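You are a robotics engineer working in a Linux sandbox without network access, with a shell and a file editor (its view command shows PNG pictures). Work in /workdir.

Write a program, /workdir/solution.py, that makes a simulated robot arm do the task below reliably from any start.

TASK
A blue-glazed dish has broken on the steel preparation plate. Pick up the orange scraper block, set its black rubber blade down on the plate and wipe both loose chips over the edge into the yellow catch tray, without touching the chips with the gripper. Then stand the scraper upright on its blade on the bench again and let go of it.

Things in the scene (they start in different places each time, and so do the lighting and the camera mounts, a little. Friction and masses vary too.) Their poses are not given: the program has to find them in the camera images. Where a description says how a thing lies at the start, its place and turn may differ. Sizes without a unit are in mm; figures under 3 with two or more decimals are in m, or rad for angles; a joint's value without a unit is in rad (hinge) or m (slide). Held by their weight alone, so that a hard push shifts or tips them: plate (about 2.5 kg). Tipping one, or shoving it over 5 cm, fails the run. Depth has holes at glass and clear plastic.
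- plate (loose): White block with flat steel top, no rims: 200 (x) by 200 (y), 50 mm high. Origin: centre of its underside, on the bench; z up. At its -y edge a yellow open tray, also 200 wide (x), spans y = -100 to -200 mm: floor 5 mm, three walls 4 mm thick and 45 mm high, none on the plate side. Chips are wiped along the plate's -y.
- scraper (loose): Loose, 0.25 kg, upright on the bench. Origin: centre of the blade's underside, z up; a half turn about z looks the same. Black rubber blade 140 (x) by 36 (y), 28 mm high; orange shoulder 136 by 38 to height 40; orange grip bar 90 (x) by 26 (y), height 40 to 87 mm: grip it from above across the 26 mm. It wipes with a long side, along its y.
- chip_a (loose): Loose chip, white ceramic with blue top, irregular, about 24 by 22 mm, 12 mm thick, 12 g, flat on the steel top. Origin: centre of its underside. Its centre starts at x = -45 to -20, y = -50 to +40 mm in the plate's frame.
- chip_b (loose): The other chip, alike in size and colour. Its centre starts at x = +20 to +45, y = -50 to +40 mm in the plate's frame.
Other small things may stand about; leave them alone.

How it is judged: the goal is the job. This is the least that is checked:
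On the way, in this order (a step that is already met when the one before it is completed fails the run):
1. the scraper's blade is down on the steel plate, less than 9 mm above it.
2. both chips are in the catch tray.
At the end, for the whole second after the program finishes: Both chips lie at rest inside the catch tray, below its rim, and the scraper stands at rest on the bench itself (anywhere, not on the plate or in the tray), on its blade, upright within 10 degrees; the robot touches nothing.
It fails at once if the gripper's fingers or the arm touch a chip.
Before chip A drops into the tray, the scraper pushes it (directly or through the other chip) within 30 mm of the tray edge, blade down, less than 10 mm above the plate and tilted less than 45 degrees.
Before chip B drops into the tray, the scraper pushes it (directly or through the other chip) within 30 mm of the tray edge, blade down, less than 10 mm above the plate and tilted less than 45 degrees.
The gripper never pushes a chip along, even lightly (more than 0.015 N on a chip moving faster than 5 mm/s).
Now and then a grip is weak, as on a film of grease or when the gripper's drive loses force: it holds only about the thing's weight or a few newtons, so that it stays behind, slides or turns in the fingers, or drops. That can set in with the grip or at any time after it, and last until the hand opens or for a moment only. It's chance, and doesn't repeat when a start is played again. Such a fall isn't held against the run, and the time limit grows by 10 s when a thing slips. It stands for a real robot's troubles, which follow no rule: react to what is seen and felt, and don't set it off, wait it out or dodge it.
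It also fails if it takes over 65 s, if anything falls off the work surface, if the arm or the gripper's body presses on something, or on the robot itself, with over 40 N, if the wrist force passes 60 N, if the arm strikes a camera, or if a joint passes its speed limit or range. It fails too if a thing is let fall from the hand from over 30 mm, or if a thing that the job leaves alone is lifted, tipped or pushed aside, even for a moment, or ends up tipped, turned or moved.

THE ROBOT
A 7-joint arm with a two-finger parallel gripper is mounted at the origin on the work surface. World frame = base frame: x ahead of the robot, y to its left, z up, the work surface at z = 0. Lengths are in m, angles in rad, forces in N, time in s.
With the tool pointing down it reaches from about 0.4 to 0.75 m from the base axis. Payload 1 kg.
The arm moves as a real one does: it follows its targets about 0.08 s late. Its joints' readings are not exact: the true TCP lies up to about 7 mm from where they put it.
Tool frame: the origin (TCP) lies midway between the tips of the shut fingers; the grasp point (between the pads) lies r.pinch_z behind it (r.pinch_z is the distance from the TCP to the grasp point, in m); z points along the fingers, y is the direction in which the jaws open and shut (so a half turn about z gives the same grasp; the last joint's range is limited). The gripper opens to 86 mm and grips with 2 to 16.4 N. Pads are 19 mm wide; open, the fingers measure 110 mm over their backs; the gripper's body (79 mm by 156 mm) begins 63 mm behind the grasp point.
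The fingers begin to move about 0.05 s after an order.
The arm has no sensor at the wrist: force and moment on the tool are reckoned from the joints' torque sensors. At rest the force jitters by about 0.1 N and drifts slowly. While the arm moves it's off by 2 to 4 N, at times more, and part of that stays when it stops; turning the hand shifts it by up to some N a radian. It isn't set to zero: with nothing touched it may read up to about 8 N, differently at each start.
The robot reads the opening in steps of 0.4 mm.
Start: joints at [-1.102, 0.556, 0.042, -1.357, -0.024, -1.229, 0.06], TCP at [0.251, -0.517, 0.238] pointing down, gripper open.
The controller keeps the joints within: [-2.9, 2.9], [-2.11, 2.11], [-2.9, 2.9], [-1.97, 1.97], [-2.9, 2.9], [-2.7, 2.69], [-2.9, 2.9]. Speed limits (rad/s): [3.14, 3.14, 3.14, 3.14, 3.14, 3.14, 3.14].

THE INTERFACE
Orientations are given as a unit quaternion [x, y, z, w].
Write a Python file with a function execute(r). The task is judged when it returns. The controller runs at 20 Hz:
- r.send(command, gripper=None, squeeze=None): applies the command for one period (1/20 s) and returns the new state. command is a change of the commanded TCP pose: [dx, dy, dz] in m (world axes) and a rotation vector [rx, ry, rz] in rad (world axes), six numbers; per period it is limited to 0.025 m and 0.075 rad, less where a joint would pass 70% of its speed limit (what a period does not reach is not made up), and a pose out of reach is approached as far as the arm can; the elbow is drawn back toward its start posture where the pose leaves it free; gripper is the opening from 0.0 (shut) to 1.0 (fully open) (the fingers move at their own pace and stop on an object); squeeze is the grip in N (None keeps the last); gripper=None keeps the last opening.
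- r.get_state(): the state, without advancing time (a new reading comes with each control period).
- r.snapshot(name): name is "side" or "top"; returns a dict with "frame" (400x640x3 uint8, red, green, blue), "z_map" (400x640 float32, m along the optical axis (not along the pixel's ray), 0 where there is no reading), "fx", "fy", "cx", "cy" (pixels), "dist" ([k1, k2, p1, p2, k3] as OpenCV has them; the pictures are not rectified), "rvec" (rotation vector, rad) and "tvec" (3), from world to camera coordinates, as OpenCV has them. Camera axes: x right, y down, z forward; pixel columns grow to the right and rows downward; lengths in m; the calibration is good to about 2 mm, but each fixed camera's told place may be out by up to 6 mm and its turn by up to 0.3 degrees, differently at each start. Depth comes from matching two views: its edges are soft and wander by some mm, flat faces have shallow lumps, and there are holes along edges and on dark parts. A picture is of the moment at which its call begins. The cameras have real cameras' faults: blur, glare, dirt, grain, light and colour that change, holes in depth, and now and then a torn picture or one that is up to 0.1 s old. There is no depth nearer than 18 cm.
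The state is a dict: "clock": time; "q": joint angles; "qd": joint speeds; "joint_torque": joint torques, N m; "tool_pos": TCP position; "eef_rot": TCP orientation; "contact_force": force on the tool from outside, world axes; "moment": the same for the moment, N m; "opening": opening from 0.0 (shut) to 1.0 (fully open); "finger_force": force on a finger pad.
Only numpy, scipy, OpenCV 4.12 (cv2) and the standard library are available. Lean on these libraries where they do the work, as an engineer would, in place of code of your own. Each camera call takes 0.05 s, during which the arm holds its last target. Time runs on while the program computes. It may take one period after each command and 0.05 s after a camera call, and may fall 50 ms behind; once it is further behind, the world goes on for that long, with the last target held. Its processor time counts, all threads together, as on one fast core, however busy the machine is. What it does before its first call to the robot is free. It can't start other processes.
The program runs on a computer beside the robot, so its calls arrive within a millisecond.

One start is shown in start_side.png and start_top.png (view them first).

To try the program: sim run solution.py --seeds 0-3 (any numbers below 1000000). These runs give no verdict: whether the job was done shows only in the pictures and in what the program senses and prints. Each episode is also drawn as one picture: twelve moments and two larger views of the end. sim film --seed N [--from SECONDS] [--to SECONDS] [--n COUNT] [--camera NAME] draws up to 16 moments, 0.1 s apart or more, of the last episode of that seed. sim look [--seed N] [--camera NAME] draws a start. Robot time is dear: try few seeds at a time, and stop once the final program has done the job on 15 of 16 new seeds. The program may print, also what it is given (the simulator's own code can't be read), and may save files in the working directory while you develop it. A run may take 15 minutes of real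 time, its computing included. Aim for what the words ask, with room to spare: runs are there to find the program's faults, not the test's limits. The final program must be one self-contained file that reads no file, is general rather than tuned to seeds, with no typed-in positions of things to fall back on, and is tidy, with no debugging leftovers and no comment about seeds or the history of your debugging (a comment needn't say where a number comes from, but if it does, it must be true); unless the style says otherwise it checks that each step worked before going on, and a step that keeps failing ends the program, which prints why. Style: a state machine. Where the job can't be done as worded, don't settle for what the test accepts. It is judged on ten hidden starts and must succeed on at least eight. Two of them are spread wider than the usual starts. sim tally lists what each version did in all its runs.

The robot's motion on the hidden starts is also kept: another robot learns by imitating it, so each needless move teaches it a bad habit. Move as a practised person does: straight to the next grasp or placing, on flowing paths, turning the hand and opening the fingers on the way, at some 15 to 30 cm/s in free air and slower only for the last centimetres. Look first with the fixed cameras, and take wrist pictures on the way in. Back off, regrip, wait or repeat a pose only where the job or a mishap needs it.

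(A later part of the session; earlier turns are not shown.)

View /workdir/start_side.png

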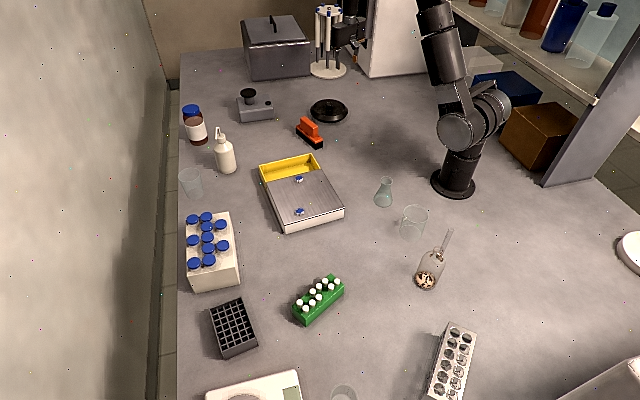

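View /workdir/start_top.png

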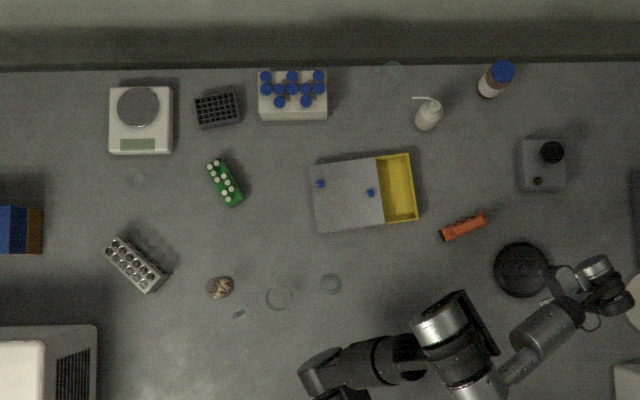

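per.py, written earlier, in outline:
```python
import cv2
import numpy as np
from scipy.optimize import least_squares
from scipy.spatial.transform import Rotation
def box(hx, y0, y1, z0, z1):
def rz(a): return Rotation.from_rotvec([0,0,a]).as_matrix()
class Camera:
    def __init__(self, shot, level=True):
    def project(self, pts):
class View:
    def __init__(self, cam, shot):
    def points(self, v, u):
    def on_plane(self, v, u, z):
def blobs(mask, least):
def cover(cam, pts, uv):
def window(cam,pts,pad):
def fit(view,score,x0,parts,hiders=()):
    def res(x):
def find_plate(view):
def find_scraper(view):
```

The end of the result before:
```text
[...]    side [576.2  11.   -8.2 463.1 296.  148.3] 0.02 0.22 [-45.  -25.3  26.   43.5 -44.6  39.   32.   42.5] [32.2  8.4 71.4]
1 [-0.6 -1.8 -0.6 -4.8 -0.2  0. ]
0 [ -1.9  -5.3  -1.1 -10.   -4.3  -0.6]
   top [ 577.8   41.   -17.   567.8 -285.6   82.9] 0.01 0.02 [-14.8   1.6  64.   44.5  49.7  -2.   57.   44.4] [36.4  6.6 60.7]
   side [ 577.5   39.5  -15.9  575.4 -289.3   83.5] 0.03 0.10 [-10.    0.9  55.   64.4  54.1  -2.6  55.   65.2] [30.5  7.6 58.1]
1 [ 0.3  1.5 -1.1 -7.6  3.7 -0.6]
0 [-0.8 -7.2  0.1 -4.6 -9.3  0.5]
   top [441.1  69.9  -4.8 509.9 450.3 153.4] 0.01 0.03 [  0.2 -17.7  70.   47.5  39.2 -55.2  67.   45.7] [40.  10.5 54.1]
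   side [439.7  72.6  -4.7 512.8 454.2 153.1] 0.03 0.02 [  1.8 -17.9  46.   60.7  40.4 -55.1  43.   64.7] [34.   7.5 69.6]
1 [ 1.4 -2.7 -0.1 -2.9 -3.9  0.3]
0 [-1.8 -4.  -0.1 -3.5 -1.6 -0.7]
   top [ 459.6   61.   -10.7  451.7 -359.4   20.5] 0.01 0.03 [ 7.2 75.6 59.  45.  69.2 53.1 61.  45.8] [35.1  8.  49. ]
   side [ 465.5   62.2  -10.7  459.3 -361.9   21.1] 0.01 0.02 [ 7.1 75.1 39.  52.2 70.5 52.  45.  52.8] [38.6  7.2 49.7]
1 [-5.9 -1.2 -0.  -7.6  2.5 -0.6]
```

```bash
cd /workdir; cat per.py > probe.py; cat >> probe.py <<'E'
import pickle,time
def down(yaw): return Rotation.from_rotvec([0,0,yaw])*Rotation.from_rotvec([np.pi,0,0])
def execute(r):
    L=[];S=[]
    def snap(tag):
        o={n:r.snapshot(n) for n in('top','side')}; S.append((tag,r.get_state(),o)); return o
    o=snap('start'); v=View(Camera(o['top']),o['top']); pl=find_plate(v)[0]; sc=find_scraper(v)[0]; ch=np.array(find_chips(v,pl))
    st=r.get_state(); print(st['tool_pos'],st['clock'])
    C={'p':st['tool_pos'].copy(),'R':Rotation.from_quat(st['eef_rot'])}
    M=C['R'].as_matrix(); C['yaw']=np.arctan2(M[1,0],M[0,0])
    def step(p,yaw,tag,**k):
        R=down(yaw); w=(R*C['R'].inv()).as_rotvec()
        s=r.send(np.r_[p-C['p'],w],**k); C.update(p=p.copy(),R=R,yaw=yaw); L.append((tag,p.copy(),yaw,s)); return s
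    def go(p,yaw,v,tag,**k):
        p=np.array(p);p0,y0=C['p'],C['yaw']; n=int(max(np.linalg.norm(p-p0)/v*1.5,abs(yaw-y0)*1.5/1.2,.3)*20)
        for i in range(1,n+1):
            t=i/n;t=t*t*(3-2*t); step(p0+(p-p0)*t,y0+(yaw-y0)*t,tag,**k)
    def wait(n,tag,**k):
        for i in range(n): step(C['p'],C['yaw'],tag,**k)
    def touch(tag,zmin):
        F=[]
        while C['p'][2]>zmin:
            s=step(C['p']-[0,0,.001],C['yaw'],tag);F.append(s['contact_force'][2])
            if len(F)>8 and F[-1]-np.median(F[4:8])>6:break
    y=pl[2]+(sc[2]-pl[2]+np.pi/2)%np.pi-np.pi/2
    go([sc[0],sc[1],.15],y,.3,'app',gripper=.8);go([sc[0],sc[1],.052],y,.15,'desc');wait(10,'w');snap('pre')
    wait(20,'close',gripper=0.,squeeze=16.4);snap('grip')
    go([sc[0],sc[1],.14],y,.2,'lift');wait(6,'w');snap('lift')
    W=lambda x,y,z:np.r_[pl[:2],0]+rz(pl[2])@[x,y,z]
    x=ch[:,0].mean();yb=ch[:,1].max()+.045
    go(W(x,yb,.14),pl[2],.3,'carry');go(W(x,yb,.122),pl[2],.1,'low');wait(6,'w');snap('hover')
    touch('touch',.09);wait(6,'w');snap('touch')
    go(C['p']+[0,0,.002],pl[2],.1,'ease');wait(6,'w')
    go(W(x,-.1,C['p'][2]),pl[2],.12,'wipe');wait(6,'w');snap('wiped')
    go(W(x,-.1,.14),pl[2],.2,'lift2');go([sc[0],sc[1],.14],y,.3,'back');go([sc[0],sc[1],.072],y,.2,'low2');touch('touch2',.04)
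    wait(6,'w');wait(12,'open',gripper=.8);go([sc[0],sc[1],.16],y,.2,'up');snap('end')
    pickle.dump((L,S,pl,sc,ch),open('data/p%d.pkl'%round(pl[0]*1e3),'wb'))
E
sim run probe.py --seeds 1-2; ls data pics
```

```text
seed 1: ran (20.73 s, 0.13 s of it while the program computed)
  peaks (forces smoothed over 0.04 s; joint_speed as a share of its limit): {'wrist_N': 21.59, 'joint_speed': 0.37}
  printed:
    [ 0.25036291 -0.51285877  0.22932003] 0.1667
seed 2: ran (17.78 s, 0.08 s of it while the program computed)
  peaks (forces smoothed over 0.04 s; joint_speed as a share of its limit): {'wrist_N': 21.06, 'joint_speed': 0.24}
  printed:
    [ 0.25033507 -0.51269771  0.22908167] 0.1833
seed 1 drawn, picture: /workdir/pics/film_10_1.png
seed 2 drawn, picture: /workdir/pics/film_10_2.png
2 run
data:
g1799223041622903426.pkl
g1799223041985120033.pkl
g1799223042108997186.pkl
g1799223042142240442.pkl
g1799223052302210904.pkl
g1799223053082483160.pkl
g1799223053863931877.pkl
g1799223053933898911.pkl
p523.pkl
p627.pkl

pics:
film_10_1.png
film_10_2.png
```

View /workdir/pics/film_10_1.png

```bash
cd /workdir; python3 -c "import matplotlib" ; cat > l.py <<'E'
import pickle,sys,numpy as np,cv2
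from per import *
np.set_printoptions(precision=1,suppress=True,linewidth=170,floatmode='fixed')
L,S,pl,sc,ch=pickle.load(open(sys.argv[1],'rb'))
def down(yaw): return Rotation.from_rotvec([0,0,yaw])*Rotation.from_rotvec([np.pi,0,0])
for i,(t,p,y,s) in enumerate(L):
    if i%3==0 or t in('touch','touch2','close'):
        print('%-6s%5.2f'%(t,s['clock']),p*1e3,(s['tool_pos']-p)*1e3,np.degrees((Rotation.from_quat(s['eef_rot'])*down(y).inv()).as_rotvec()),s['contact_force'],s['moment']*10,'%.1f %.1f'%(s['opening']*86,s['finger_force']))
rows=[]
for n in('top','side'):
    c=Camera(S[0][2][n]);row=[]
    for t,s,o in S[1:]:
        u,v=c.project(s['tool_pos'][None])[0].astype(int)
        row.append(cv2.resize(cv2.getRectSubPix(o[n]['frame'][...,::-1].copy(),(130,130),(float(u),float(v))),None,fx=3,fy=3,interpolation=cv2.INTER_CUBIC))
    rows+= [np.hstack(row[:4]),np.hstack(row[3:])]
cv2.imwrite('o1.png',np.vstack(rows))
E
python3 l.py data/p523.pkl
```

View /workdir/o1.png

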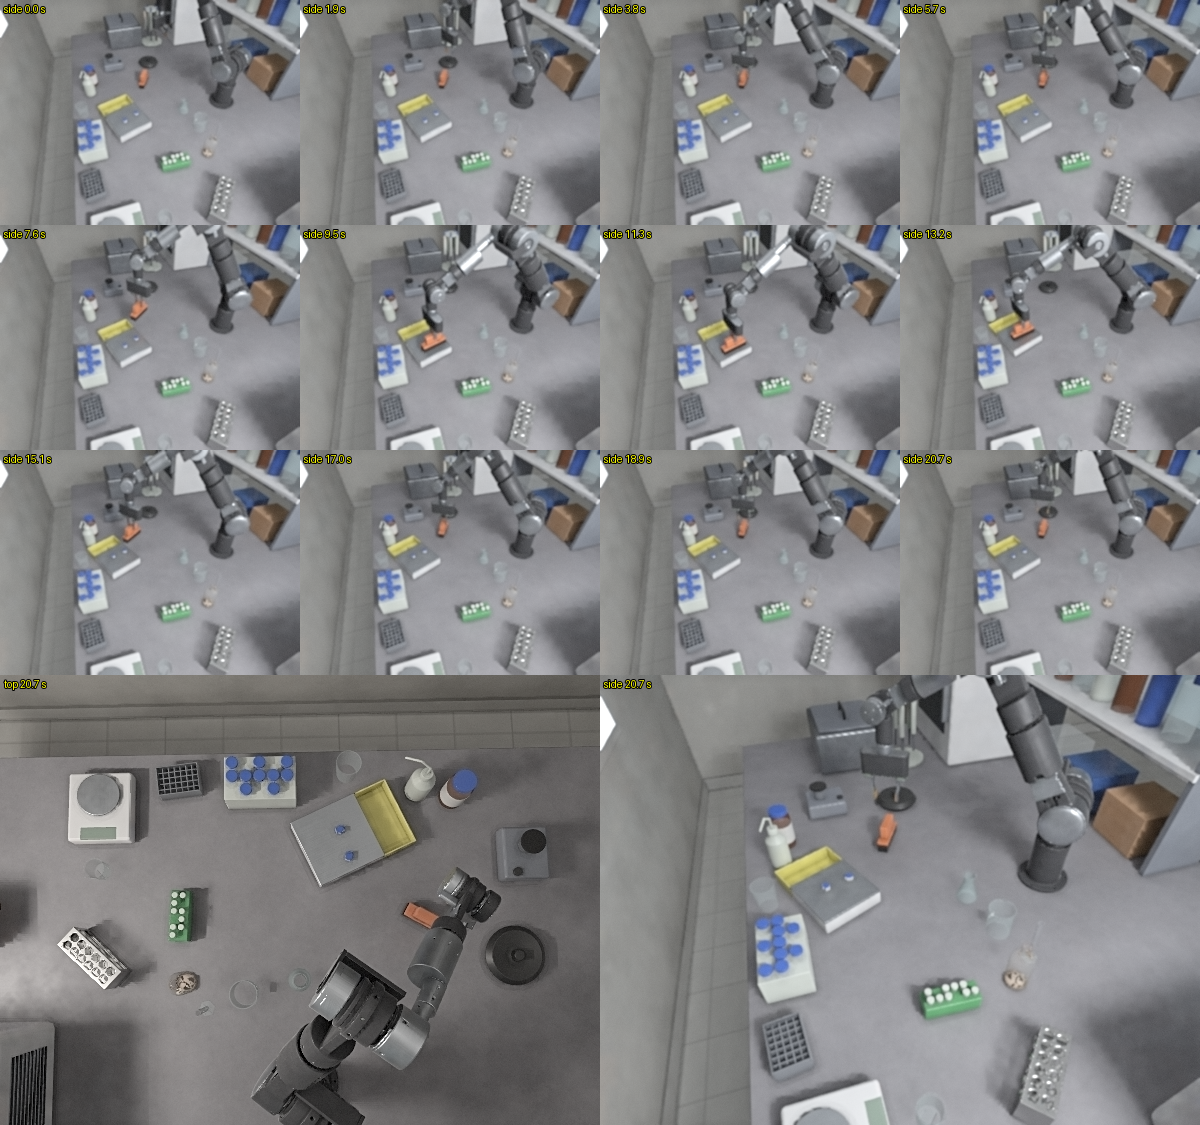

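```text
app    0.23 [ 251.2 -512.4  228.8] [-0.8 -0.9  0.7] [ 1.0  0.3 -0.3] [-0.3 -0.3 -0.8] [ 2.0 -1.1  0.7] 86.1 0.0
app    0.38 [ 263.9 -507.6  224.7] [-8.0 -5.2  4.8] [-0.3 -0.2 -2.1] [ 0.3 -0.7 -0.8] [ 0.4 -1.5  0.0] 71.1 0.0
app    0.53 [ 288.5 -498.2  216.7] [-15.3  -9.8  10.5] [-0.8 -0.3 -3.6] [-0.5 -2.1  0.2] [ 0.4 -0.0  1.1] 68.9 0.0
app    0.68 [ 321.5 -485.7  206.0] [-16.8 -11.2  16.5] [-1.1 -0.7 -4.4] [ 0.2 -0.2 -0.0] [ 0.4 -0.7  0.1] 68.9 0.0
app    0.83 [ 359.3 -471.4  193.8] [-18.9 -11.1  16.3] [-0.8 -0.8 -4.9] [-1.6 -1.6  0.3] [ 0.9 -1.1 -0.5] 68.9 0.0
app    0.98 [ 398.3 -456.6  181.1] [-20.8  -8.5  13.7] [-0.3 -0.6 -4.8] [ 0.4  0.2 -0.4] [ 0.6 -0.3  0.2] 68.9 0.0
app    1.13 [ 435.0 -442.7  169.3] [-19.0  -8.2  13.2] [-0.2 -0.7 -4.4] [ 0.1 -1.1 -0.1] [ 1.3 -0.3  0.2] 68.9 0.0
app    1.28 [ 465.6 -431.1  159.3] [-14.9  -7.5  11.8] [-0.1 -0.9 -3.6] [-0.1  0.2 -0.9] [ 1.1 -0.9 -0.7] 68.9 0.0
app    1.43 [ 486.6 -423.2  152.5] [-10.1  -5.4   9.7] [ 0.0 -0.9 -2.3] [ 0.7  0.0 -1.3] [ 1.7 -0.4  0.1] 68.9 0.0
app    1.58 [ 494.4 -420.2  150.0] [-3.3 -2.8  7.5] [ 0.1 -0.9 -0.6] [-0.5  0.7 -0.5] [ 0.8 -0.7 -0.7] 68.9 0.0
desc   1.73 [ 494.4 -420.2  143.4] [ 0.9 -3.0 14.0] [-0.1 -1.1  0.2] [-2.0  1.5 -0.5] [ 1.2 -0.7 -1.5] 68.9 0.0
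desc   1.88 [ 494.4 -420.2  126.9] [ 2.9 -6.8 20.3] [-0.4 -1.5 -0.0] [0.1 0.6 0.0] [ 0.4 -0.2 -0.1] 68.9 0.0
desc   2.03 [ 494.4 -420.2  104.9] [ 1.5 -5.4 19.8] [-0.2 -1.2 -0.0] [ 0.4  1.1 -0.8] [0.8 0.2 0.3] 68.9 0.0
desc   2.18 [ 494.4 -420.2   82.1] [ 1.4 -4.9 19.1] [-0.1 -1.2 -0.0] [-0.3  0.7  0.2] [ 0.3  0.0 -0.3] 68.9 0.0
desc   2.33 [ 494.4 -420.2   63.2] [ 1.0 -4.5 16.2] [-0.1 -1.1 -0.0] [-0.5  1.2  0.1] [-0.2 -0.1 -0.3] 68.9 0.0
desc   2.48 [ 494.4 -420.2   52.8] [ 0.7 -4.3 11.8] [-0.0 -1.1 -0.0] [-0.0  1.1 -2.7] [ 2.1 -0.2  0.1] 68.9 0.0
w      2.63 [ 494.4 -420.2   52.0] [ 0.4 -4.2  8.7] [-0.1 -1.1 -0.0] [ 0.1  1.3 -1.8] [ 1.3  0.1 -0.2] 68.9 0.0
w      2.78 [ 494.4 -420.2   52.0] [-0.3 -3.5  8.7] [-0.0 -1.0 -0.0] [ 0.3  1.7 -1.2] [0.7 0.2 0.2] 68.9 0.0
w      2.93 [ 494.4 -420.2   52.0] [-0.6 -3.3  9.0] [-0.0 -1.0 -0.0] [-0.1  1.6 -1.7] [ 1.2  0.2 -0.0] 68.9 0.0
close  3.18 [ 494.4 -420.2   52.0] [ 0.5 -4.2  9.1] [-0.1 -1.1 -0.0] [ 0.5  1.1 -1.1] [1.1 0.1 0.2] 68.9 0.0
close  3.23 [ 494.4 -420.2   52.0] [ 0.5 -4.3  9.1] [-0.1 -1.1 -0.0] [ 0.2  0.8 -1.1] [1.2 0.2 0.3] 65.0 0.0
close  3.28 [ 494.4 -420.2   52.0] [ 0.5 -4.5  9.2] [-0.1 -1.1 -0.1] [ 0.5  0.9 -1.0] [1.0 0.3 0.3] 57.4 0.0
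close  3.33 [ 494.4 -420.2   52.0] [ 0.5 -4.6  9.2] [-0.1 -1.2 -0.1] [ 0.5  0.9 -0.9] [0.9 0.4 0.4] 48.8 0.0
close  3.38 [ 494.4 -420.2   52.0] [ 0.6 -4.1  9.3] [-0.0 -1.1 -0.1] [0.7 2.2 0.3] [3.9 1.0 0.7] 40.2 0.5
close  3.43 [ 494.4 -420.2   52.0] [ 0.9 -3.5  9.4] [-0.0 -1.1 -0.0] [0.4 1.9 0.1] [3.6 1.2 0.8] 30.9 0.5
close  3.48 [ 494.4 -420.2   52.0] [ 1.3 -3.7  9.3] [-0.1 -1.2  0.0] [0.5 1.2 0.2] [1.9 0.2 0.4] 27.6 15.3
close  3.53 [ 494.4 -420.2   52.0] [ 1.3 -3.9  9.3] [-0.1 -1.2 -0.0] [ 1.3  0.8 -0.7] [ 2.9 -0.5  0.8] 27.6 15.4
close  3.58 [ 494.4 -420.2   52.0] [ 1.4 -3.9  9.3] [-0.1 -1.2  0.0] [0.9 0.9 0.4] [ 3.0 -0.0  0.7] 27.6 15.4
close  3.63 [ 494.4 -420.2   52.0] [ 1.4 -3.9  9.3] [-0.1 -1.2  0.0] [1.1 1.1 0.3] [2.7 0.2 0.9] 27.6 15.4
close  3.68 [ 494.4 -420.2   52.0] [ 1.4 -3.9  9.3] [-0.1 -1.2  0.0] [1.1 0.9 0.4] [ 3.4 -0.3  0.9] 27.6 15.5
close  3.73 [ 494.4 -420.2   52.0] [ 1.4 -3.9  9.3] [-0.1 -1.2 -0.0] [1.2 1.2 0.5] [ 3.7 -0.5  0.8] 27.6 15.5
close  3.78 [ 494.4 -420.2   52.0] [ 1.4 -3.9  9.3] [-0.1 -1.2 -0.0] [1.1 1.3 0.4] [ 3.5 -0.4  0.7] 27.6 15.5
close  3.83 [ 494.4 -420.2   52.0] [ 1.4 -3.9  9.3] [-0.1 -1.2 -0.0] [1.1 1.4 0.5] [ 3.6 -0.6  0.8] 27.6 15.5
close  3.88 [ 494.4 -420.2   52.0] [ 1.3 -4.0  9.3] [-0.1 -1.2 -0.0] [1.3 1.5 0.7] [ 4.1 -0.7  0.8] 27.6 15.5
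close  3.93 [ 494.4 -420.2   52.0] [ 1.4 -3.9  9.3] [-0.1 -1.2 -0.0] [1.3 1.6 0.6] [ 4.1 -0.7  0.8] 27.6 15.5
close  3.98 [ 494.4 -420.2   52.0] [ 1.4 -4.0  9.3] [-0.1 -1.2 -0.0] [1.4 1.7 0.7] [ 4.6 -0.8  0.9] 27.6 15.6
close  4.03 [ 494.4 -420.2   52.0] [ 1.3 -4.0  9.3] [-0.1 -1.2 -0.0] [1.5 1.7 0.5] [ 4.6 -0.8  1.1] 27.6 15.5
close  4.08 [ 494.4 -420.2   52.0] [ 1.3 -4.1  9.3] [-0.1 -1.2 -0.0] [1.8 1.6 0.9] [ 4.6 -1.0  0.9] 27.6 15.6
close  4.13 [ 494.4 -420.2   52.0] [ 1.3 -4.2  9.3] [-0.1 -1.2 -0.1] [1.7 1.8 1.0] [ 4.5 -1.2  0.7] 27.6 15.6
lift   4.33 [ 494.4 -420.2   57.6] [ 0.8 -4.5  3.7] [-0.1 -1.1 -0.0] [ 2.8  0.6 -1.4] [ 1.3 -0.7  1.1] 27.6 15.4
lift   4.48 [ 494.4 -420.2   81.0] [ -5.4  -2.8 -11.3] [ 0.5 -0.2 -0.2] [-0.9  1.8 -6.3] [1.7 2.0 0.5] 27.6 15.3
lift   4.63 [ 494.4 -420.2  111.0] [-1.0 -5.7 -7.2] [-0.1 -0.9 -0.2] [ 0.8  1.1 -3.2] [ 0.8 -0.8  0.1] 27.6 15.3
lift   4.78 [ 494.4 -420.2  134.4] [-2.7 -7.1 -2.3] [-0.2 -0.8 -0.3] [ 0.4  0.9 -4.0] [1.6 0.4 0.4] 27.6 15.3
w      4.93 [ 494.4 -420.2  140.0] [-2.0 -7.8  8.2] [-0.3 -1.0 -0.3] [-0.5  0.7 -2.5] [ 0.7 -0.0 -0.5] 27.6 15.3
w      5.08 [ 494.4 -420.2  140.0] [-1.4 -4.9  7.4] [ 0.0 -0.9 -0.2] [-0.1  1.4 -4.6] [1.7 0.5 0.0] 27.6 15.3
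carry  5.33 [ 494.5 -419.4  140.0] [ 0.7 -4.5  8.3] [ 0.0 -1.1  0.1] [-0.6  0.7 -3.2] [ 0.7  0.0 -0.5] 27.6 15.3
carry  5.48 [ 495.5 -407.5  140.0] [  1.9 -13.3  10.4] [-0.2 -1.4  0.3] [-0.8 -0.2 -3.1] [-0.7 -0.7 -0.8] 27.6 15.3
carry  5.63 [ 497.4 -383.8  140.0] [  0.9 -16.7  10.4] [-0.2 -1.3  0.5] [-0.7  0.1 -3.5] [ 0.5  0.4 -0.3] 27.6 15.3
carry  5.78 [ 500.1 -350.7  140.0] [  1.3 -19.9  10.8] [-0.2 -1.3  0.8] [-0.3  1.2 -1.9] [-1.0  0.2 -0.2] 27.6 15.3
carry  5.93 [ 503.4 -311.1  140.0] [  1.3 -22.1  11.1] [-0.2 -1.3  1.0] [-0.8 -0.0 -3.5] [ 0.8 -0.2 -0.7] 27.6 15.3
carry  6.08 [ 507.0 -267.5  140.0] [  1.6 -23.1  11.5] [-0.3 -1.4  1.1] [ 0.2  1.8 -3.9] [ 0.3 -0.1 -0.1] 27.6 15.3
carry  6.23 [ 510.7 -222.5  140.0] [  1.7 -22.9  11.8] [-0.3 -1.4  1.2] [ 1.2  0.2 -3.5] [1.0 0.6 0.8] 27.6 15.3
carry  6.38 [ 514.3 -178.9  140.0] [  1.9 -21.5  12.0] [-0.3 -1.4  1.2] [-0.3  0.7 -3.5] [ 1.1 -0.1 -0.3] 27.6 15.3
carry  6.53 [ 517.5 -139.3  140.0] [  2.1 -19.0  12.2] [-0.3 -1.4  1.1] [ 1.0  0.5 -2.6] [0.5 0.3 0.4] 27.6 15.3
carry  6.68 [ 520.2 -106.2  140.0] [  2.3 -15.2  12.3] [-0.3 -1.4  1.0] [ 0.3  0.3 -4.4] [ 2.0 -0.2  0.4] 27.6 15.3
carry  6.83 [522.2 -82.5 140.0] [  2.6 -10.3  12.3] [-0.3 -1.4  0.9] [-0.3  0.6 -2.7] [ 1.3 -0.0 -0.3] 27.6 15.3
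carry  6.98 [523.2 -70.6 140.0] [ 3.0 -4.4 12.1] [-0.3 -1.4  0.6] [ 0.0  1.1 -2.7] [ 1.3 -0.2 -0.3] 27.6 15.3
low    7.13 [523.2 -69.8 135.3] [ 2.4 -3.0 16.1] [-0.4 -1.4  0.2] [-0.6  0.9 -2.7] [ 0.8  0.1 -0.5] 27.6 15.3
low    7.28 [523.2 -69.8 123.3] [ 3.1 -4.6 18.9] [-0.5 -1.7 -0.0] [-0.3  0.4 -2.3] [ 0.0 -0.9 -0.8] 27.6 15.3
w      7.43 [523.2 -69.8 122.0] [-0.6 -4.4  9.3] [-0.4 -0.9 -0.1] [ 0.0  1.3 -4.0] [-0.4  0.7 -0.2] 27.6 15.3
w      7.58 [523.2 -69.8 122.0] [ 0.4 -3.8  9.5] [-0.4 -1.1 -0.0] [-0.6  1.5 -3.7] [ 0.9 -0.2 -0.8] 27.6 15.3
touch  7.78 [523.2 -69.8 121.0] [ 0.1 -4.8 10.5] [-0.4 -1.1 -0.1] [-1.0  1.2 -4.3] [ 1.4 -0.4 -0.9] 27.6 15.3
touch  7.83 [523.2 -69.8 120.0] [ 0.2 -4.6 10.9] [-0.4 -1.0 -0.1] [-0.6  1.0 -3.9] [ 1.3 -0.2 -0.5] 27.6 15.3
touch  7.88 [523.2 -69.8 119.0] [ 0.9 -4.7 11.0] [-0.4 -1.1 -0.1] [-0.4  0.4 -4.3] [ 1.6 -1.0 -0.6] 27.6 15.3
touch  7.93 [523.2 -69.8 118.0] [ 1.4 -5.0 11.0] [-0.5 -1.2 -0.1] [-0.2 -0.1 -3.8] [ 1.1 -0.6 -0.4] 27.6 15.3
touch  7.98 [523.2 -69.8 117.0] [ 1.5 -4.9 11.1] [-0.4 -1.1 -0.1] [-0.2 -0.1 -3.3] [0.8 0.1 0.0] 27.6 15.3
touch  8.03 [523.2 -69.8 116.0] [ 1.9 -4.7 11.1] [-0.4 -1.2 -0.1] [ 0.5  0.4 -3.4] [ 0.9 -0.6  0.1] 27.6 15.3
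touch  8.08 [523.2 -69.8 115.0] [ 1.8 -4.7 11.1] [-0.4 -1.2 -0.1] [ 0.1  1.2 -2.5] [ 0.2  0.1 -0.2] 27.6 15.3
touch  8.13 [523.2 -69.8 114.0] [ 1.3 -4.9 10.9] [-0.4 -1.1 -0.1] [-0.3  0.9 -2.7] [ 0.1 -0.1 -0.5] 27.6 15.3
touch  8.18 [523.2 -69.8 113.0] [ 0.9 -5.4 10.8] [-0.5 -1.1 -0.1] [-0.4  0.4 -3.0] [ 0.3 -0.0 -0.4] 27.6 15.3
touch  8.23 [523.2 -69.8 112.0] [ 0.9 -5.7 10.8] [-0.5 -1.1 -0.2] [-0.7  0.6 -3.1] [ 0.3 -0.4 -0.7] 27.6 15.3
touch  8.28 [523.2 -69.8 111.0] [ 0.9 -5.5 10.8] [-0.5 -1.1 -0.1] [-0.4  0.5 -3.1] [ 0.6 -0.4 -0.5] 27.6 15.3
touch  8.33 [523.2 -69.8 110.0] [ 0.9 -5.3 10.8] [-0.5 -1.1 -0.1] [-0.1  0.6 -3.7] [ 0.8 -0.3 -0.4] 27.6 15.3
touch  8.38 [523.2 -69.8 109.0] [ 0.8 -5.2 10.7] [-0.5 -1.1 -0.1] [-0.2  0.6 -3.0] [ 0.2 -0.1 -0.4] 27.6 15.3
touch  8.43 [523.2 -69.8 108.0] [ 0.8 -5.0 10.7] [-0.4 -1.1 -0.1] [ 0.7  0.3 -3.4] [0.7 0.1 0.4] 27.6 15.3
touch  8.48 [523.2 -69.8 107.0] [ 0.9 -4.7 10.7] [-0.4 -1.1 -0.1] [ 1.1  0.3 -3.1] [0.6 0.5 0.5] 27.6 15.3
touch  8.53 [523.2 -69.8 106.0] [ 0.9 -4.5 10.7] [-0.4 -1.1 -0.0] [ 0.3  0.3 -3.2] [0.8 0.0 0.2] 27.6 15.3
touch  8.58 [523.2 -69.8 105.0] [ 0.9 -4.5 10.7] [-0.4 -1.1 -0.1] [-0.0  0.3 -4.2] [ 1.6 -0.6 -0.2] 27.6 15.3
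touch  8.63 [523.2 -69.8 104.0] [ 0.8 -4.6 10.7] [-0.5 -1.1 -0.1] [ 0.1 -0.5 -3.3] [ 1.2 -0.1  0.2] 27.6 15.3
touch  8.68 [523.2 -69.8 103.0] [ 0.7 -4.9 10.7] [-0.5 -1.1 -0.1] [ 0.3 -0.1 -3.4] [ 0.8 -0.1  0.2] 27.6 15.3
touch  8.73 [523.2 -69.8 102.0] [ 0.7 -4.9 10.7] [-0.5 -1.1 -0.1] [ 0.1 -0.0 -4.1] [ 1.1 -0.4  0.0] 27.6 15.3
touch  8.78 [523.2 -69.8 101.0] [ 1.0 -4.9 10.8] [-0.5 -1.1 -0.0] [ 0.9 -0.5 -3.3] [ 0.9 -0.6  0.8] 27.6 15.2
touch  8.83 [523.2 -69.8 100.0] [ 1.3 -5.0 11.5] [-0.5 -1.1  0.0] [ 0.2 -0.3  1.4] [1.8 1.9 0.9] 27.6 15.2
touch  8.88 [523.2 -69.8  99.0] [ 1.4 -4.9 12.5] [-0.5 -1.2  0.0] [-0.8  0.2  4.1] [3.3 3.3 1.2] 27.6 15.3
w      9.03 [523.2 -69.8  99.0] [ 1.9 -3.0 11.7] [-0.4 -1.2 -0.0] [-1.4  2.9  6.3] [6.6 3.2 0.7] 26.9 15.7
w      9.18 [523.2 -69.8  99.0] [ 1.9 -3.0 11.7] [-0.4 -1.2 -0.0] [-1.3  2.4  6.6] [6.2 3.4 0.6] 26.9 15.7
ease   9.43 [523.2 -69.8 100.0] [ 1.9 -3.0 10.7] [-0.4 -1.2  0.0] [-1.4  2.5  6.5] [5.6 3.3 0.4] 26.9 15.7
ease   9.58 [523.2 -69.8 101.0] [ 1.9 -3.0  9.7] [-0.4 -1.2  0.0] [-1.2  2.5  6.1] [6.4 2.7 0.4] 26.9 15.7
w      9.73 [523.2 -69.8 101.0] [ 1.9 -3.0  9.7] [-0.4 -1.2  0.0] [-1.1  2.2  5.9] [5.8 2.2 0.4] 26.9 15.7
w      9.88 [523.2 -69.8 101.0] [ 1.9 -3.0  9.7] [-0.4 -1.2  0.0] [-0.8  2.4  5.7] [5.8 2.1 0.3] 26.9 15.7
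wipe  10.03 [522.0 -74.1 101.0] [3.2 1.3 9.7] [-0.4 -1.2  0.1] [-0.9  2.4  6.1] [ 5.5  1.6 -0.4] 26.9 15.7
wipe  10.18 [518.7 -85.4 101.0] [ 6.0 11.2  9.9] [ 0.1 -1.3  0.2] [-1.4  9.1 11.7] [23.3  0.4 -0.2] 27.3 16.8
wipe  10.33 [ 514.2 -101.1  101.0] [10.4 17.6 10.0] [ 0.4 -1.7  0.4] [ 1.8 14.1 12.1] [29.0 -4.8 -0.0] 27.3 17.4
wipe  10.48 [ 509.2 -118.4  101.0] [12.1 15.1  9.8] [ 0.1 -1.9  0.3] [ 2.3  9.2 10.4] [21.7 -8.4 -2.1] 27.3 17.0
wipe  10.63 [ 504.4 -134.9  101.0] [11.3 12.9  9.8] [ 0.0 -1.8  0.3] [ 3.2  9.5 11.9] [21.2 -6.7 -0.3] 27.3 16.9
wipe  10.78 [ 500.7 -148.0  101.0] [11.1 11.3  9.9] [ 0.1 -1.8  0.2] [ 2.7  9.9 12.5] [22.6 -7.6 -0.9] 27.3 17.1
wipe  10.93 [ 498.7 -154.9  101.0] [9.7 6.8 9.8] [-0.0 -1.7  0.2] [ 2.8  7.3 11.1] [19.9 -7.0 -0.5] 27.3 16.8
w     11.08 [ 498.5 -155.4  101.0] [8.9 4.2 9.8] [-0.1 -1.7  0.2] [ 2.9  6.7 12.0] [18.1 -6.2 -0.2] 27.3 16.7
w     11.23 [ 498.5 -155.4  101.0] [8.9 4.3 9.8] [-0.1 -1.7  0.2] [ 2.5  6.9 12.1] [17.6 -6.5 -0.7] 27.3 16.6
lift2 11.48 [ 498.5 -155.4  111.1] [ 8.6  4.2 -0.2] [-0.1 -1.7  0.3] [6.1 4.5 0.1] [10.8 -7.9 -0.5] 26.9 16.1
lift2 11.63 [ 498.5 -155.4  137.1] [ -7.4   0.1 -10.8] [ 0.1  0.3 -0.0] [-2.1  0.8 -4.7] [ 0.8  2.1 -0.4] 26.9 15.7
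back  11.78 [ 498.5 -159.9  140.0] [-0.1  3.3  5.8] [-0.2 -0.8 -0.1] [ 1.8  1.4 -1.5] [ 1.2 -0.1  0.7] 26.9 15.7
back  11.93 [ 498.1 -181.0  140.0] [-2.8  7.4  8.3] [-0.4 -0.8 -0.8] [-1.0  2.0 -3.1] [ 1.1  0.2 -1.0] 26.9 15.7
back  12.08 [ 497.6 -215.2  140.0] [-1.5 11.6 10.6] [-0.4 -1.1 -1.3] [ 0.3  1.4 -5.0] [ 2.9 -0.2  0.0] 26.9 15.7
back  12.23 [ 496.9 -257.5  140.0] [-1.9 14.0 10.4] [-0.4 -1.1 -1.6] [ 0.7  1.6 -3.1] [ 0.5  0.0 -0.2] 26.9 15.7
back  12.38 [ 496.2 -303.1  140.0] [-2.4 14.7 10.1] [-0.4 -1.0 -1.7] [-1.1  0.9 -3.2] [ 0.5 -0.4 -1.0] 26.9 15.7
back  12.53 [ 495.5 -347.0  140.0] [-3.0 12.9  9.8] [-0.3 -1.0 -1.7] [-0.7  1.0 -2.8] [-0.4 -0.0 -0.7] 26.9 15.7
back  12.68 [ 495.0 -384.4  140.0] [-3.7  9.0  9.2] [-0.3 -0.9 -1.5] [-0.2  0.7 -2.5] [-0.5  0.0 -0.3] 26.9 15.7
back  12.83 [ 494.6 -410.5  140.0] [-4.3  2.9  8.6] [-0.2 -0.9 -1.2] [-1.8  0.0 -2.2] [-0.5 -0.7 -1.4] 26.9 15.7
back  12.98 [ 494.4 -420.2  140.0] [-4.8 -5.3  8.2] [-0.2 -0.8 -0.8] [-0.6  0.5 -3.8] [-0.4  0.2 -0.3] 26.9 15.7
low2  13.13 [ 494.4 -420.2  125.3] [-0.5 -5.3 20.8] [-0.1 -1.1 -0.2] [-1.8  2.4 -2.2] [ 3.0  1.0 -0.7] 26.9 15.7
low2  13.28 [ 494.4 -420.2   95.9] [ 2.1 -7.2 25.9] [-0.3 -1.5 -0.2] [-0.9  1.8 -2.5] [-0.5  1.3 -0.3] 26.9 15.7
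low2  13.43 [ 494.4 -420.2   73.9] [ 3.5 -3.2 17.0] [ 0.2 -1.4  0.0] [-1.0  0.3 -4.4] [ 1.6 -0.8 -1.0] 26.9 15.7
touch213.53 [ 494.4 -420.2   71.0] [ 1.6 -3.5  9.4] [ 0.2 -1.2 -0.1] [-1.2  1.7 -4.3] [ 0.1 -0.1 -0.8] 26.9 15.7
touch213.58 [ 494.4 -420.2   70.0] [ 0.6 -4.3  9.6] [ 0.1 -1.1 -0.1] [-1.2  1.4 -4.3] [ 1.2  0.9 -0.4] 26.9 15.7
touch213.63 [ 494.4 -420.2   69.0] [ 1.4 -5.7 11.3] [-0.1 -1.3 -0.1] [ 0.7  1.8 -3.3] [0.3 0.5 0.3] 26.9 15.7
touch213.68 [ 494.4 -420.2   68.0] [ 2.3 -6.4 12.6] [-0.3 -1.4 -0.1] [ 1.4  1.7 -3.4] [0.1 0.2 0.7] 26.9 15.7
touch213.73 [ 494.4 -420.2   67.0] [ 2.3 -6.0 12.8] [-0.3 -1.4 -0.1] [ 0.7  1.7 -3.8] [0.9 0.1 0.3] 26.9 15.7
touch213.78 [ 494.4 -420.2   66.0] [ 1.8 -5.2 12.2] [-0.2 -1.3 -0.0] [ 1.3  1.6 -4.4] [1.4 0.6 0.9] 26.9 15.7
touch213.83 [ 494.4 -420.2   65.0] [ 1.4 -4.7 11.5] [-0.1 -1.2  0.0] [ 1.1  1.1 -4.2] [1.7 0.7 1.0] 26.9 15.7
touch213.88 [ 494.4 -420.2   64.0] [ 1.1 -4.7 11.2] [-0.1 -1.2  0.0] [ 1.0  1.2 -3.8] [1.1 0.6 0.8] 26.9 15.7
touch213.93 [ 494.4 -420.2   63.0] [ 1.0 -4.9 11.2] [-0.2 -1.2  0.0] [ 1.2  0.9 -4.2] [1.2 0.5 0.7] 26.9 15.7
touch213.98 [ 494.4 -420.2   62.0] [ 0.9 -5.1 11.1] [-0.2 -1.2  0.0] [ 0.6  1.5 -4.4] [1.2 0.3 0.4] 26.9 15.7
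touch214.03 [ 494.4 -420.2   61.0] [ 0.8 -5.1 11.1] [-0.2 -1.2  0.0] [ 0.2  1.1 -4.4] [ 1.1  0.0 -0.1] 26.9 15.7
touch214.08 [ 494.4 -420.2   60.0] [ 0.7 -5.1 11.0] [-0.2 -1.1  0.0] [ 0.2  1.4 -4.0] [1.1 0.0 0.1] 26.9 15.7
touch214.13 [ 494.4 -420.2   59.0] [ 0.7 -5.1 10.9] [-0.2 -1.1  0.0] [ 0.5  1.7 -3.6] [0.5 0.3 0.2] 26.9 15.7
touch214.18 [ 494.4 -420.2   58.0] [ 0.6 -5.1 10.9] [-0.2 -1.1  0.0] [ 1.2  1.1 -3.6] [0.7 0.7 0.9] 26.9 15.7
touch214.23 [ 494.4 -420.2   57.0] [ 0.7 -5.0 10.8] [-0.2 -1.1  0.0] [ 0.9  1.7 -3.8] [0.9 0.3 0.6] 26.9 15.7
touch214.28 [ 494.4 -420.2   56.0] [ 0.7 -4.9 10.8] [-0.2 -1.1  0.0] [ 0.1  1.4 -4.0] [ 1.0  0.2 -0.1] 26.9 15.7
touch214.33 [ 494.4 -420.2   55.0] [ 0.7 -4.8 10.7] [-0.1 -1.1 -0.0] [ 0.3  2.1 -3.5] [0.5 0.3 0.1] 26.9 15.7
touch214.38 [ 494.4 -420.2   54.0] [ 0.7 -4.7 10.7] [-0.1 -1.1 -0.0] [ 0.1  1.6 -3.1] [0.3 0.1 0.2] 26.9 15.7
touch214.43 [ 494.4 -420.2   53.0] [ 0.7 -4.7 10.7] [-0.1 -1.2 -0.0] [-0.1  1.6 -3.6] [ 0.5  0.1 -0.1] 26.9 15.7
touch214.48 [ 494.4 -420.2   52.0] [ 0.7 -4.7 10.7] [-0.1 -1.2 -0.0] [ 0.4  1.3 -3.3] [0.7 0.4 0.5] 26.9 15.7
touch214.53 [ 494.4 -420.2   51.0] [ 0.7 -4.7 10.7] [-0.1 -1.2 -0.0] [ 0.0  1.4 -3.5] [ 0.6  0.3 -0.2] 26.9 15.7
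touch214.58 [ 494.4 -420.2   50.0] [ 0.7 -4.7 10.7] [-0.1 -1.2 -0.0] [ 0.1  2.2 -3.0] [-0.1  0.2 -0.1] 26.9 15.7
touch214.63 [ 494.4 -420.2   49.0] [ 0.8 -4.8 11.4] [-0.1 -1.2 -0.0] [ 0.1  2.5 -0.8] [1.3 1.4 0.6] 26.9 15.7
touch214.68 [ 494.4 -420.2   48.0] [ 0.8 -4.9 12.3] [-0.1 -1.1 -0.0] [-0.7  3.5  3.5] [3.7 2.4 0.6] 26.9 15.8
w     14.78 [ 494.4 -420.2   48.0] [ 0.8 -4.9 12.3] [-0.2 -1.1 -0.0] [-1.6  4.7  6.8] [6.2 3.9 0.4] 26.9 15.8
w     14.93 [ 494.4 -420.2   48.0] [ 0.8 -4.9 12.3] [-0.2 -1.1 -0.0] [-1.4  4.7  6.5] [6.0 3.8 0.4] 26.9 15.8
open  15.08 [ 494.4 -420.2   48.0] [ 1.7 -5.7 11.4] [-0.3 -1.3 -0.0] [-0.3  2.6 -0.5] [ 1.2  0.8 -0.2] 30.9 0.4
open  15.23 [ 494.4 -420.2   48.0] [ 1.3 -5.2  9.6] [-0.2 -1.3 -0.0] [-0.6  1.3 -0.3] [ 0.1 -0.3 -0.6] 55.6 0.0
open  15.38 [ 494.4 -420.2   48.0] [ 0.9 -5.1  9.5] [-0.2 -1.2 -0.1] [-0.2  2.0 -0.5] [ 0.3  0.1 -0.2] 68.2 0.0
open  15.53 [ 494.4 -420.2   48.0] [ 1.0 -5.0  9.4] [-0.2 -1.2 -0.1] [-0.5  2.0  0.1] [-0.2 -0.1 -0.5] 68.9 0.0
up    15.68 [ 494.4 -420.2   52.8] [ 0.7 -4.4  4.6] [-0.1 -1.1 -0.0] [ 0.5  1.4 -0.1] [-0.1  0.1 -0.1] 68.9 0.0
up    15.83 [ 494.4 -420.2   74.0] [ -5.1   0.3 -10.8] [ 0.7 -0.2 -0.1] [-1.1  2.9 -3.3] [ 1.6  0.5 -0.4] 68.9 0.0
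up    15.98 [ 494.4 -420.2  104.0] [-2.0 -4.0 -7.7] [-0.0 -0.7 -0.1] [ 0.1  1.2 -0.0] [ 0.1 -0.2 -0.4] 68.9 0.0
up    16.13 [ 494.4 -420.2  134.0] [-2.8 -4.3 -6.3] [-0.1 -0.6 -0.1] [-0.5  0.8 -2.1] [ 1.8 -0.3 -0.4] 68.9 0.0
up    16.28 [ 494.4 -420.2  155.2] [-0.9 -3.4 -0.5] [-0.2 -0.8  0.0] [ 0.6  0.6 -1.5] [ 2.0 -0.0  0.3] 68.9 0.0
Traceback (most recent call last):
  File "<string>", line 1, in <module>
    import matplotlib
ModuleNotFoundError: No module named 'matplotlib'
```

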